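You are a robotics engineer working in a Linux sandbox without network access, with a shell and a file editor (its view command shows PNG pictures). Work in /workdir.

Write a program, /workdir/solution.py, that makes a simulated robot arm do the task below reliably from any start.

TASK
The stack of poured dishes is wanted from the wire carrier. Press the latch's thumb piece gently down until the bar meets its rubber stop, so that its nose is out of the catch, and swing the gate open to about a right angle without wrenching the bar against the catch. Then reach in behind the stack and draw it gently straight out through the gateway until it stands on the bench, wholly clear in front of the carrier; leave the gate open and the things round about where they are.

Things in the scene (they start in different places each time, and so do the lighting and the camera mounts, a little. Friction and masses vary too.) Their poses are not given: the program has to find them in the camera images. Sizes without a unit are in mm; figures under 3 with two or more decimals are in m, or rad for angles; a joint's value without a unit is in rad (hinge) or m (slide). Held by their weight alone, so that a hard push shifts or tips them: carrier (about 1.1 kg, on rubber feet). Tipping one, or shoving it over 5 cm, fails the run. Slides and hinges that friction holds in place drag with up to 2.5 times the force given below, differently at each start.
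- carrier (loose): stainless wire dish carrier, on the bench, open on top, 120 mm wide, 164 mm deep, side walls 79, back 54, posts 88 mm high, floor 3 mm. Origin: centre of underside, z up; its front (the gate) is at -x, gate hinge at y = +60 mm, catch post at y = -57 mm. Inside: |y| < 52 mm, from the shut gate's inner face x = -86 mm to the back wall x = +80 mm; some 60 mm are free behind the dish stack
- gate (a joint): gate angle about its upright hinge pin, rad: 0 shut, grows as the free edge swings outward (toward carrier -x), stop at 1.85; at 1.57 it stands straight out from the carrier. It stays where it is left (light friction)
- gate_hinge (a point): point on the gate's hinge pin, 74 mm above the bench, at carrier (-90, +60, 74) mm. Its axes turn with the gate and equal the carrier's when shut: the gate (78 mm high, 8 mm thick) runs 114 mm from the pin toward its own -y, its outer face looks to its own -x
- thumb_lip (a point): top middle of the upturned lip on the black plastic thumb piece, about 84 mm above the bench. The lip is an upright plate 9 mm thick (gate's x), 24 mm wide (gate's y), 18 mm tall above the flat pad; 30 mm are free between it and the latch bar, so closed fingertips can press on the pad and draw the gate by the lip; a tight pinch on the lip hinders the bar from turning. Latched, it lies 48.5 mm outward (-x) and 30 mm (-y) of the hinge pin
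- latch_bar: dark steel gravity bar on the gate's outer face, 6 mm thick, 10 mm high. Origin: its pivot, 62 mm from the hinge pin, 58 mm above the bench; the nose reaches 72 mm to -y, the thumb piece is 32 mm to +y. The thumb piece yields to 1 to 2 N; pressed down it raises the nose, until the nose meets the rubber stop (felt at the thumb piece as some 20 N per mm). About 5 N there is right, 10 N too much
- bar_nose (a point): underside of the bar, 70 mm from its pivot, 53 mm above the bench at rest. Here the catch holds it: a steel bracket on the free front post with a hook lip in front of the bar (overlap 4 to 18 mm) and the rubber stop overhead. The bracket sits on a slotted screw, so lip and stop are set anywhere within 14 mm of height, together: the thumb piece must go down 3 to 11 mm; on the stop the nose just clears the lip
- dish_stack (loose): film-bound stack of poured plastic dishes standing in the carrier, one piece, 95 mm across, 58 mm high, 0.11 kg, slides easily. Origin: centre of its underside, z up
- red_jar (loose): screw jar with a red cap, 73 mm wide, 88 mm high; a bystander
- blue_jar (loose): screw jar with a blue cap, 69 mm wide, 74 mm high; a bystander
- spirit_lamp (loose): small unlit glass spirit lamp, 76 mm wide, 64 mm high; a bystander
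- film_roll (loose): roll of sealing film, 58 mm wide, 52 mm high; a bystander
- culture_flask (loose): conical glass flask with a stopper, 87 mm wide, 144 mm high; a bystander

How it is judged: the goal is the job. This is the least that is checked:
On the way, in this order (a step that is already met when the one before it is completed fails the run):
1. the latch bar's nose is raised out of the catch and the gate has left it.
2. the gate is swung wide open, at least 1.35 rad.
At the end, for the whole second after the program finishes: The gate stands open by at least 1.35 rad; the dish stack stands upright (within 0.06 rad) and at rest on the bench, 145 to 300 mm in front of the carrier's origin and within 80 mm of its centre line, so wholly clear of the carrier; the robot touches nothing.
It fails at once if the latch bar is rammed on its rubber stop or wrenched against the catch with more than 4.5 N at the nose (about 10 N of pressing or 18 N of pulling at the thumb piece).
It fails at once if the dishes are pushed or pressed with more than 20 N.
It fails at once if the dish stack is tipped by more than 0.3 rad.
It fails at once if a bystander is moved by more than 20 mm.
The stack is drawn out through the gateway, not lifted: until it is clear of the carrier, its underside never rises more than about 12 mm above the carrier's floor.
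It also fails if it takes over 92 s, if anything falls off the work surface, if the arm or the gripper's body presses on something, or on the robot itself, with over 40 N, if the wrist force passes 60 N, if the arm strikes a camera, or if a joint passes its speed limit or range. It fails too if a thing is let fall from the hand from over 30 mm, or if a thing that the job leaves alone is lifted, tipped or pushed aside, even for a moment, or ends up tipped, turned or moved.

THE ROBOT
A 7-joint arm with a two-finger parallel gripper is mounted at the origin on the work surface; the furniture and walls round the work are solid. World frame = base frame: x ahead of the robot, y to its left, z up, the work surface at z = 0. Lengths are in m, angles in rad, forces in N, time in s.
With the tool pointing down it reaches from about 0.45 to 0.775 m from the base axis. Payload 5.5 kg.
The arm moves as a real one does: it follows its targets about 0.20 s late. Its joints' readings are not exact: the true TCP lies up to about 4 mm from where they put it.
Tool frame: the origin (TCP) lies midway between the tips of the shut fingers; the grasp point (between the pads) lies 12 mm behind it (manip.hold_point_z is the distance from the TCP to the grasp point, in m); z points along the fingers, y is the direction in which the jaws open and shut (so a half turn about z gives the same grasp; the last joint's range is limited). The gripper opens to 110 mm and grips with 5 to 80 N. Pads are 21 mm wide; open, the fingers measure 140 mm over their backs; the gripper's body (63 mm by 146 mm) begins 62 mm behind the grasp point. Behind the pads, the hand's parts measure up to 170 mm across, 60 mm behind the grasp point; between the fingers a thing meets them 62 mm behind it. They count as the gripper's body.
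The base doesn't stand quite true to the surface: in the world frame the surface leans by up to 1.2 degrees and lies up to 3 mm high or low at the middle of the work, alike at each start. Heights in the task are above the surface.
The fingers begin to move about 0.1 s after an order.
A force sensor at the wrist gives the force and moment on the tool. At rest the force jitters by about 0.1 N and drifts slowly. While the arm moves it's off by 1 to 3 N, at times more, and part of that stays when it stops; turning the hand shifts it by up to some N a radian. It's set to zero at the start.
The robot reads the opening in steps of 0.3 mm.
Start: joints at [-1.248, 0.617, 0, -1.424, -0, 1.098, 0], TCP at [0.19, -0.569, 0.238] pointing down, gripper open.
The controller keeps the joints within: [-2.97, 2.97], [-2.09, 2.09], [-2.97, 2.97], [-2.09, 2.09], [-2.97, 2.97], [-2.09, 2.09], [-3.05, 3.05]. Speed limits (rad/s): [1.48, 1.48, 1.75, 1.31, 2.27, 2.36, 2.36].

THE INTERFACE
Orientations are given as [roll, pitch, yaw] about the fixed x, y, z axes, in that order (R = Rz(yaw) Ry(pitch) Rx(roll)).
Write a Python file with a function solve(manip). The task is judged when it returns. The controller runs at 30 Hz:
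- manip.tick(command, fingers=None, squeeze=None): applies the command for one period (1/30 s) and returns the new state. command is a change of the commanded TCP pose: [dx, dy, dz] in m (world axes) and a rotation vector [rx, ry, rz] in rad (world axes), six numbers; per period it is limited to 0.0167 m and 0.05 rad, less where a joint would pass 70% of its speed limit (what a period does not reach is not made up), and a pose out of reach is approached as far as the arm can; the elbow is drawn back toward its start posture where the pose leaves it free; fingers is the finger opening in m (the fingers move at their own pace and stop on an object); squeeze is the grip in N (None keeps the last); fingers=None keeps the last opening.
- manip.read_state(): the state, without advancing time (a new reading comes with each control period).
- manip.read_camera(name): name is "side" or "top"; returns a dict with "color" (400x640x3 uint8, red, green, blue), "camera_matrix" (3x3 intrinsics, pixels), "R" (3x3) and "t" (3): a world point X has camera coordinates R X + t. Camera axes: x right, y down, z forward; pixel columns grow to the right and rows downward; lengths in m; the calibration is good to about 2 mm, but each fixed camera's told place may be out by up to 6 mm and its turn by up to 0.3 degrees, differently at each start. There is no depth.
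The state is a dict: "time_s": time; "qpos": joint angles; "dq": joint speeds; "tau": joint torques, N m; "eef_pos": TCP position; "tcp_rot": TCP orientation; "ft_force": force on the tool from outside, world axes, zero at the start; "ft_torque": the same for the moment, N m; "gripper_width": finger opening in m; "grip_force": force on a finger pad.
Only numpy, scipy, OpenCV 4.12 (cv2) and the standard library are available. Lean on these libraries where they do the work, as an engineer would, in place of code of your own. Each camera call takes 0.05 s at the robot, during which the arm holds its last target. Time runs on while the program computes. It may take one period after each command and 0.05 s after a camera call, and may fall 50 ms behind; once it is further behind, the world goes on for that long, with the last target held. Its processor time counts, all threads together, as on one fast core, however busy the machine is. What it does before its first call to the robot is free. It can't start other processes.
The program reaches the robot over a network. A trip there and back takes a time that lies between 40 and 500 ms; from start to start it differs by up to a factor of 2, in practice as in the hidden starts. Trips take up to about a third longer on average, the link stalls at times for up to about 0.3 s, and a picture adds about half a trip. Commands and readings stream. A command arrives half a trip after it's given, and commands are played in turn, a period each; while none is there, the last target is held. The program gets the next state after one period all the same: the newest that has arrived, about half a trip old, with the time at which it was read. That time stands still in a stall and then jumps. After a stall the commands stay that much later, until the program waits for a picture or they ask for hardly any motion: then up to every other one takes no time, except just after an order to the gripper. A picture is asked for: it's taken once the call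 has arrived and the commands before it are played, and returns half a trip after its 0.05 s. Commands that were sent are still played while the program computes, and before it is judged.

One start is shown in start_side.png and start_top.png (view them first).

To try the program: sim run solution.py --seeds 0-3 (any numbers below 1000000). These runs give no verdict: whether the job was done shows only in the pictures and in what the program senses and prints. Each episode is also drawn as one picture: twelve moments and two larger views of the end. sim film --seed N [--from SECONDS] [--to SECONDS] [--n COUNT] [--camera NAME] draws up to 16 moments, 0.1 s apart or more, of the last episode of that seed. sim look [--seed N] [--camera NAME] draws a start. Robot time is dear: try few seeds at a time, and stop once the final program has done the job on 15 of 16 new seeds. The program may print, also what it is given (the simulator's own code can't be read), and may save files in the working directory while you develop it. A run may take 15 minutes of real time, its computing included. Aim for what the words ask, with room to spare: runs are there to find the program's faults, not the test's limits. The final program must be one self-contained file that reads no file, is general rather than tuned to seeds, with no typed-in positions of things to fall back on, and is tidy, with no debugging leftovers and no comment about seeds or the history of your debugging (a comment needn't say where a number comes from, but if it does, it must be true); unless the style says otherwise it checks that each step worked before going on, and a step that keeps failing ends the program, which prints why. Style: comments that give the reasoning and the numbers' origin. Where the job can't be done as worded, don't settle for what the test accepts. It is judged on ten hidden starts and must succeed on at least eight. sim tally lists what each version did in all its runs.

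View /workdir/start_side.png

View /workdir/start_top.png

```bash
cd /workdir; ls -la; sim --help; sim run --help; sim look --help; sim film --help; nproc; python3 -c "import numpy,scipy,cv2;print(numpy.__version__,scipy.__version__,cv2.__version__)"
```

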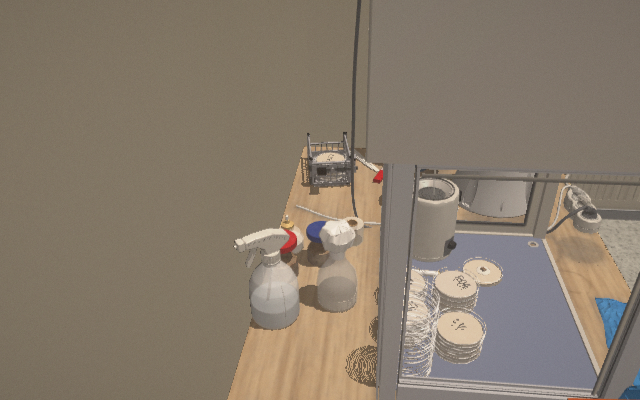

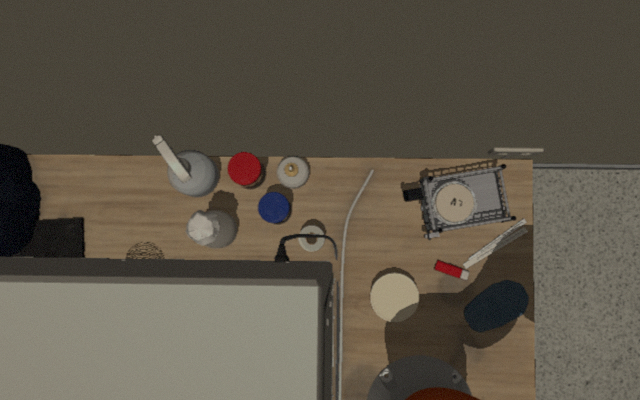

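```text
total 768
drwxr-xr-x  3 agent agent   4096 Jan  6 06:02 .
drwxr-xr-x 23 root  root    4096 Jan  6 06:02 ..
drwxr-xr-x  2 agent agent   4096 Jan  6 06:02 pics
-rw-r--r--  1 agent agent 372678 Jan  1  1970 start_side.png
-rw-r--r--  1 agent agent 401106 Jan  1  1970 start_top.png
usage: sim [-h] {run,look,film,tally} ...

positional arguments:
  {run,look,film,tally}

options:
  -h, --help            show this help message and exit
usage: sim run [-h] [--seeds SEEDS] [--film] program

positional arguments:
  program

options:
  -h, --help     show this help message and exit
  --seeds SEEDS
  --film
usage: sim look [-h] [--seed SEED] [--camera CAMERA]

options:
  -h, --help       show this help message and exit
  --seed SEED
  --camera CAMERA
usage: sim film [-h] [--seed SEED] [--from START] [--to STOP] [--n N]
                [--camera CAMERA]

options:
  -h, --help       show this help message and exit
  --seed SEED
  --from START
  --to STOP
  --n N
  --camera CAMERA
4
2.3.5 1.16.1 4.12.0
```

```bash
cd /workdir; for s in 0 1 2; do sim look --seed $s; done; sim look --seed 0 --camera top; ls -la pics; sim tally
```

```text
picture: /workdir/pics/look_1.png
picture: /workdir/pics/look_2.png
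picture: /workdir/pics/look_3.png
picture: /workdir/pics/look_4.png
total 1508
drwxr-xr-x 2 agent agent   4096 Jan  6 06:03 .
drwxr-xr-x 3 agent agent   4096 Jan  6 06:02 ..
-rw-r--r-- 1 agent agent 374663 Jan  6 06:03 look_1.png
-rw-r--r-- 1 agent agent 377083 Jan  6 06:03 look_2.png
-rw-r--r-- 1 agent agent 380137 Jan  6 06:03 look_3.png
-rw-r--r-- 1 agent agent 397295 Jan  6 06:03 look_4.png
no runs yet
```

View /workdir/pics/look_1.png

View /workdir/pics/look_4.png

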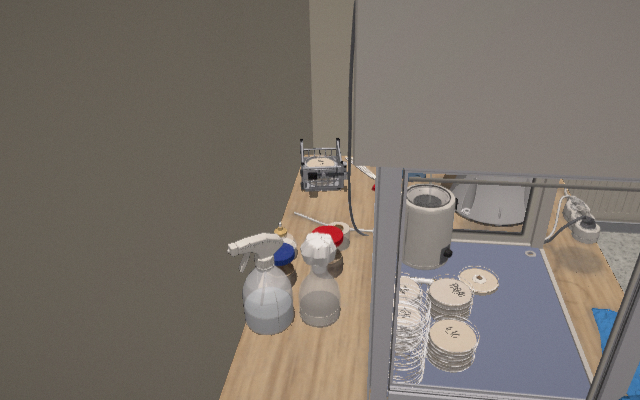

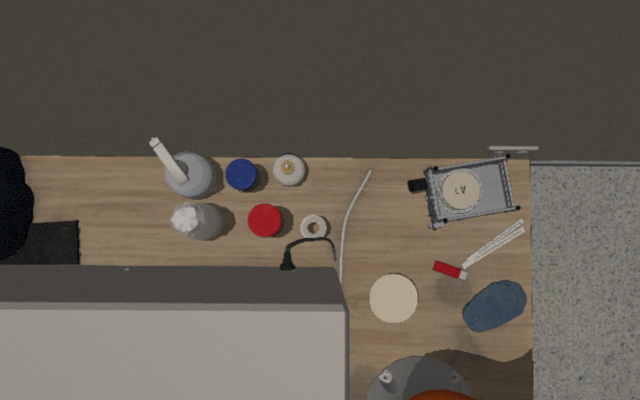

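```bash
cd /workdir; mkdir -p data; cat > cap.py <<'E'
import numpy as np, pickle, os, glob
def solve(manip):
    out={'state':manip.read_state()}
    for n in ('top','side'):
        out[n]=[manip.read_camera(n) for _ in range(3)]
    k=len(glob.glob('/workdir/data/cap_*.pkl'))
    import time
    fn='/workdir/data/cap_%d.pkl'%(abs(hash(out['top'][0]['t'].tobytes()))%10**6)
    pickle.dump(out,open(fn,'wb'))
    np.set_printoptions(precision=4,suppress=True)
    print(fn, manip.read_state(), manip.hold_point_z, [a for a in dir(manip) if a[0]!='_'])
    for n in ('top','side'):
        c=out[n][0]; print(n,c['camera_matrix'],c['R'],-c['R'].T@c['t'])
E
time sim run cap.py --seeds 0-1; ls data pics
```

```text
seed 0: ran (3.38 s)
  peaks (forces smoothed over 0.04 s; joint_speed as a share of its limit): {'wrist_N': 0.04, 'joint_speed': 0.0}
  printed:
    /workdir/data/cap_976543.pkl {'time_s': 1.975, 'qpos': array([-1.248 ,  0.6173, -0.    , -1.4244, -0.    ,  1.0983,  0.    ]), 'dq': array([ 0.0007, -0.0003,  0.0008, -0.0002, -0.0012,  0.0008, -0.0003]), 'tau': array([ -0.375 , -60.3692,  -0.6298,  24.744 ,  -0.6619,  -0.026 ,
             0.0061]), 'eef_pos': array([ 0.1903, -0.569 ,  0.2375]), 'tcp_rot': array([-3.1416,  0.0016,  1.8936]), 'ft_force': array([ 0.0455, -0.1382, -0.0228]), 'ft_torque': array([-0.0071, -0.0016,  0.0043]), 'grip_force': 0.0, 'gripper_width': 0.110376} 0.0125 ['Unreachable', 'hold_point_z', 'read_camera', 'read_state', 'tick']
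    top [[606.822    0.     328.0323]
     [  0.     606.822  201.2221]
     [  0.       0.       1.    ]] [[ 0.0027 -1.     -0.0008]
     [-0.9976 -0.0026 -0.0692]
     [ 0.0692  0.001  -0.9976]] [0.3753 0.2053 1.3887]
    side [[526.1028   0.     323.5677]
     [  0.     526.1028 200.3218]
     [  0.       0.       1.    ]] [[-0.9922 -0.1233 -0.0177]
     [-0.0496  0.5215 -0.8518]
     [ 0.1142 -0.8443 -0.5236]] [0.295  1.3015 0.7731]
seed 1: ran (3.74 s)
  peaks (forces smoothed over 0.04 s; joint_speed as a share of its limit): {'wrist_N': 0.04, 'joint_speed': 0.0}
  printed:
    /workdir/data/cap_1472.pkl {'time_s': 2.325, 'qpos': array([-1.248 ,  0.6173,  0.    , -1.4244, -0.    ,  1.0983, -0.    ]), 'dq': array([-0.002 ,  0.0003,  0.001 , -0.0006,  0.0003, -0.0008,  0.0004]), 'tau': array([ -0.3786, -60.3658,  -0.616 ,  24.7389,  -0.6574,  -0.0166,
            -0.0014]), 'eef_pos': array([ 0.1903, -0.569 ,  0.2375]), 'tcp_rot': array([-3.1416,  0.0016,  1.8936]), 'ft_force': array([-0.0363, -0.0863, -0.0091]), 'ft_torque': array([-0.0001, -0.001 ,  0.0026]), 'grip_force': 0.0, 'gripper_width': 0.110376} 0.0125 ['Unreachable', 'hold_point_z', 'read_camera', 'read_state', 'tick']
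    top [[606.822    0.     328.0323]
     [  0.     606.822  201.2221]
     [  0.       0.       1.    ]] [[-0.0193 -0.9998  0.0033]
     [-0.9988  0.0192 -0.0447]
     [ 0.0446 -0.0042 -0.999 ]] [0.3751 0.1947 1.3841]
    side [[526.1028   0.     323.5677]
     [  0.     526.1028 200.3218]
     [  0.       0.       1.    ]] [[-0.9942 -0.1068 -0.0128]
     [-0.0467  0.5361 -0.8429]
     [ 0.0969 -0.8374 -0.538 ]] [0.3124 1.3064 0.7964]
2 run
data:
cap_1472.pkl
cap_976543.pkl

pics:
look_1.png
look_2.png
look_3.png
look_4.png

real	0m19.769s
user	0m0.080s
sys	0m0.014s
```

```bash
cd /workdir; sed -i "s/range(3)/range(2)/; /np.set_printoptions/,\$d" cap.py; echo "    print(fn)" >> cap.py; sim run cap.py --seeds 2-9 | grep -E "seed|pkl"
cat > view.py <<'E'
import pickle,glob,cv2,numpy as np,os
fs=sorted(glob.glob('data/cap_*.pkl'),key=os.path.getmtime)
T=[];S=[]
for f in fs:
    d=pickle.load(open(f,'rb'))
    t=d['top'][0]['color'][130:260,385:545]; s=d['side'][0]['color'][115:215,280:380]
    T.append(cv2.resize(t,None,fx=4,fy=4,interpolation=cv2.INTER_CUBIC)); S.append(cv2.resize(s,None,fx=5,fy=5,interpolation=cv2.INTER_CUBIC))
cv2.imwrite('t.png',np.vstack([np.hstack(T[i:i+3]) for i in (0,3,6)])[...,::-1])
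cv2.imwrite('s.png',np.vstack([np.hstack(S[i:i+3]) for i in (0,3,6)])[...,::-1])
print(fs)
E
python3 view.py
```

```text
seed 2: ran (3.35 s)
    /workdir/data/cap_34110.pkl
seed 3: ran (3.67 s)
    /workdir/data/cap_56679.pkl
seed 4: ran (2.76 s)
    /workdir/data/cap_749345.pkl
seed 5: ran (3.64 s)
    /workdir/data/cap_289188.pkl
seed 6: ran (3.07 s)
    /workdir/data/cap_962261.pkl
seed 7: ran (3.32 s)
    /workdir/data/cap_925141.pkl
seed 8: ran (3.12 s)
    /workdir/data/cap_884386.pkl
seed 9: ran (2.77 s)
    /workdir/data/cap_251710.pkl
['data/cap_976543.pkl', 'data/cap_1472.pkl', 'data/cap_34110.pkl', 'data/cap_56679.pkl', 'data/cap_749345.pkl', 'data/cap_289188.pkl', 'data/cap_962261.pkl', 'data/cap_925141.pkl', 'data/cap_884386.pkl', 'data/cap_251710.pkl']
```

View /workdir/t.png

View /workdir/s.png

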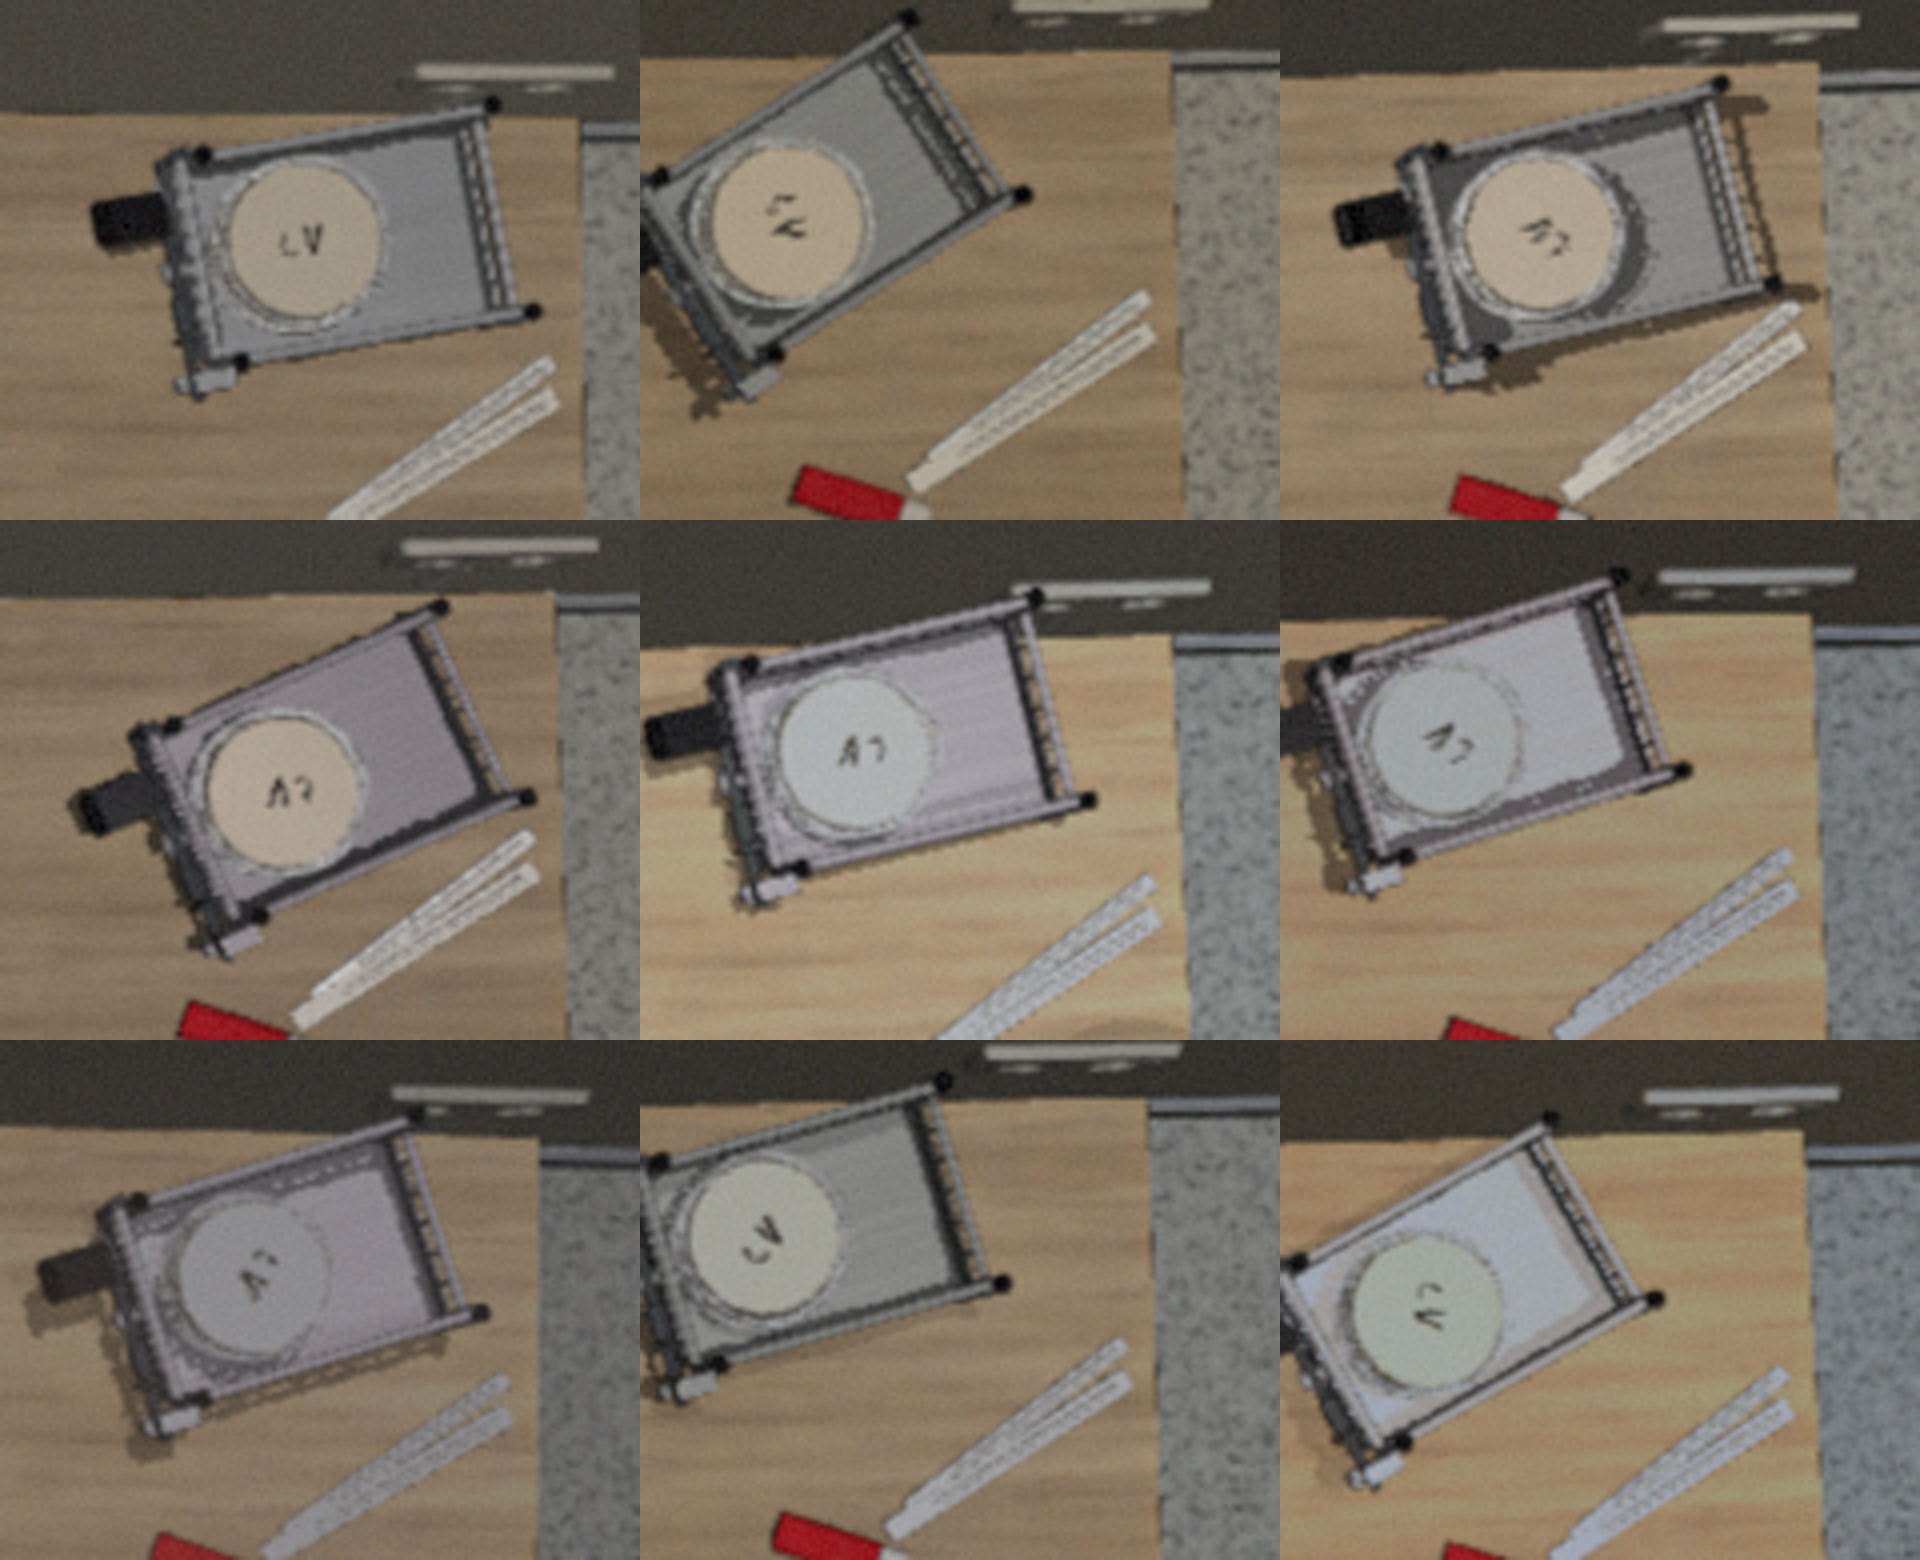

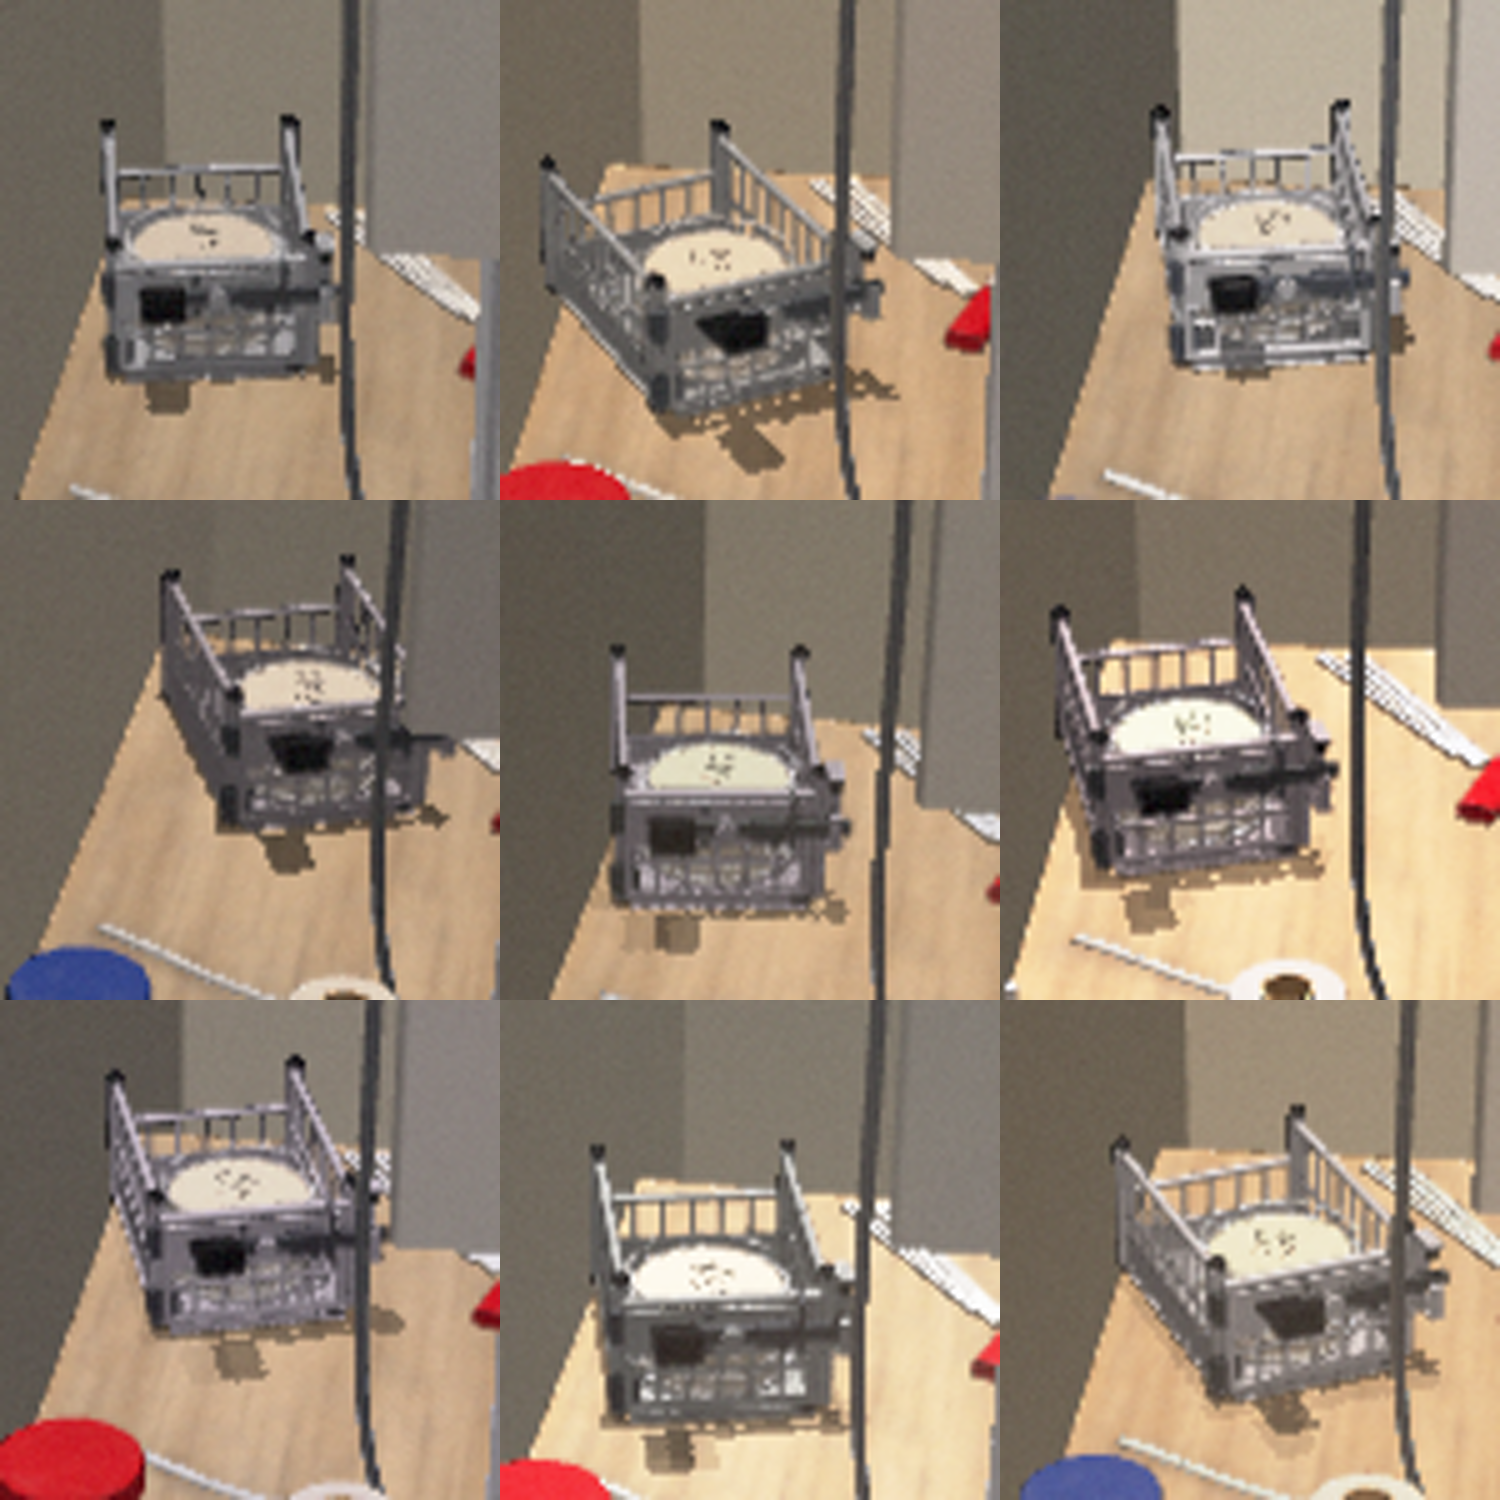

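```bash
cd /workdir; cat > rect.py <<'E'
import pickle,glob,cv2,numpy as np,os
fs=sorted(glob.glob('data/cap_*.pkl'),key=os.path.getmtime)
def rect(c,z,x0=0.15,x1=0.65,y0=-0.3,y1=0.4,s=0.001):
    X,Y=np.meshgrid(np.arange(x1,x0,-s),np.arange(y1,y0,-s),indexing='ij')
    P=np.stack([X,Y,np.full_like(X,z)],-1)@c['R'].T+c['t']; p=P@c['camera_matrix'].T
    im=cv2.remap(c['color'],(p[...,0]/p[...,2]).astype('f4'),(p[...,1]/p[...,2]).astype('f4'),cv2.INTER_CUBIC)
    for x in np.arange(0.2,0.61,0.1):
        r=int((x1-x)/s); cv2.line(im,(0,r),(im.shape[1],r),(0,255,0),1); cv2.putText(im,'%.1f'%x,(0,r),0,.5,(0,255,0))
    for y in np.arange(-0.2,0.31,0.1):
        r=int((y1-y)/s); cv2.line(im,(r,0),(r,im.shape[0]),(0,255,0),1); cv2.putText(im,'%.1f'%y,(r,12),0,.5,(0,255,0))
    cv2.circle(im,(int(y1/s),int(x1/s)),int(0.415/s),(255,0,255),1)
    return im
I=[rect(pickle.load(open(f,'rb'))['top'][0],0.0) for f in fs]
cv2.imwrite('t.png',np.vstack([np.hstack(I[i:i+2]) for i in (0,4,8)])[...,::-1])
E
python3 rect.py
```

View /workdir/t.png

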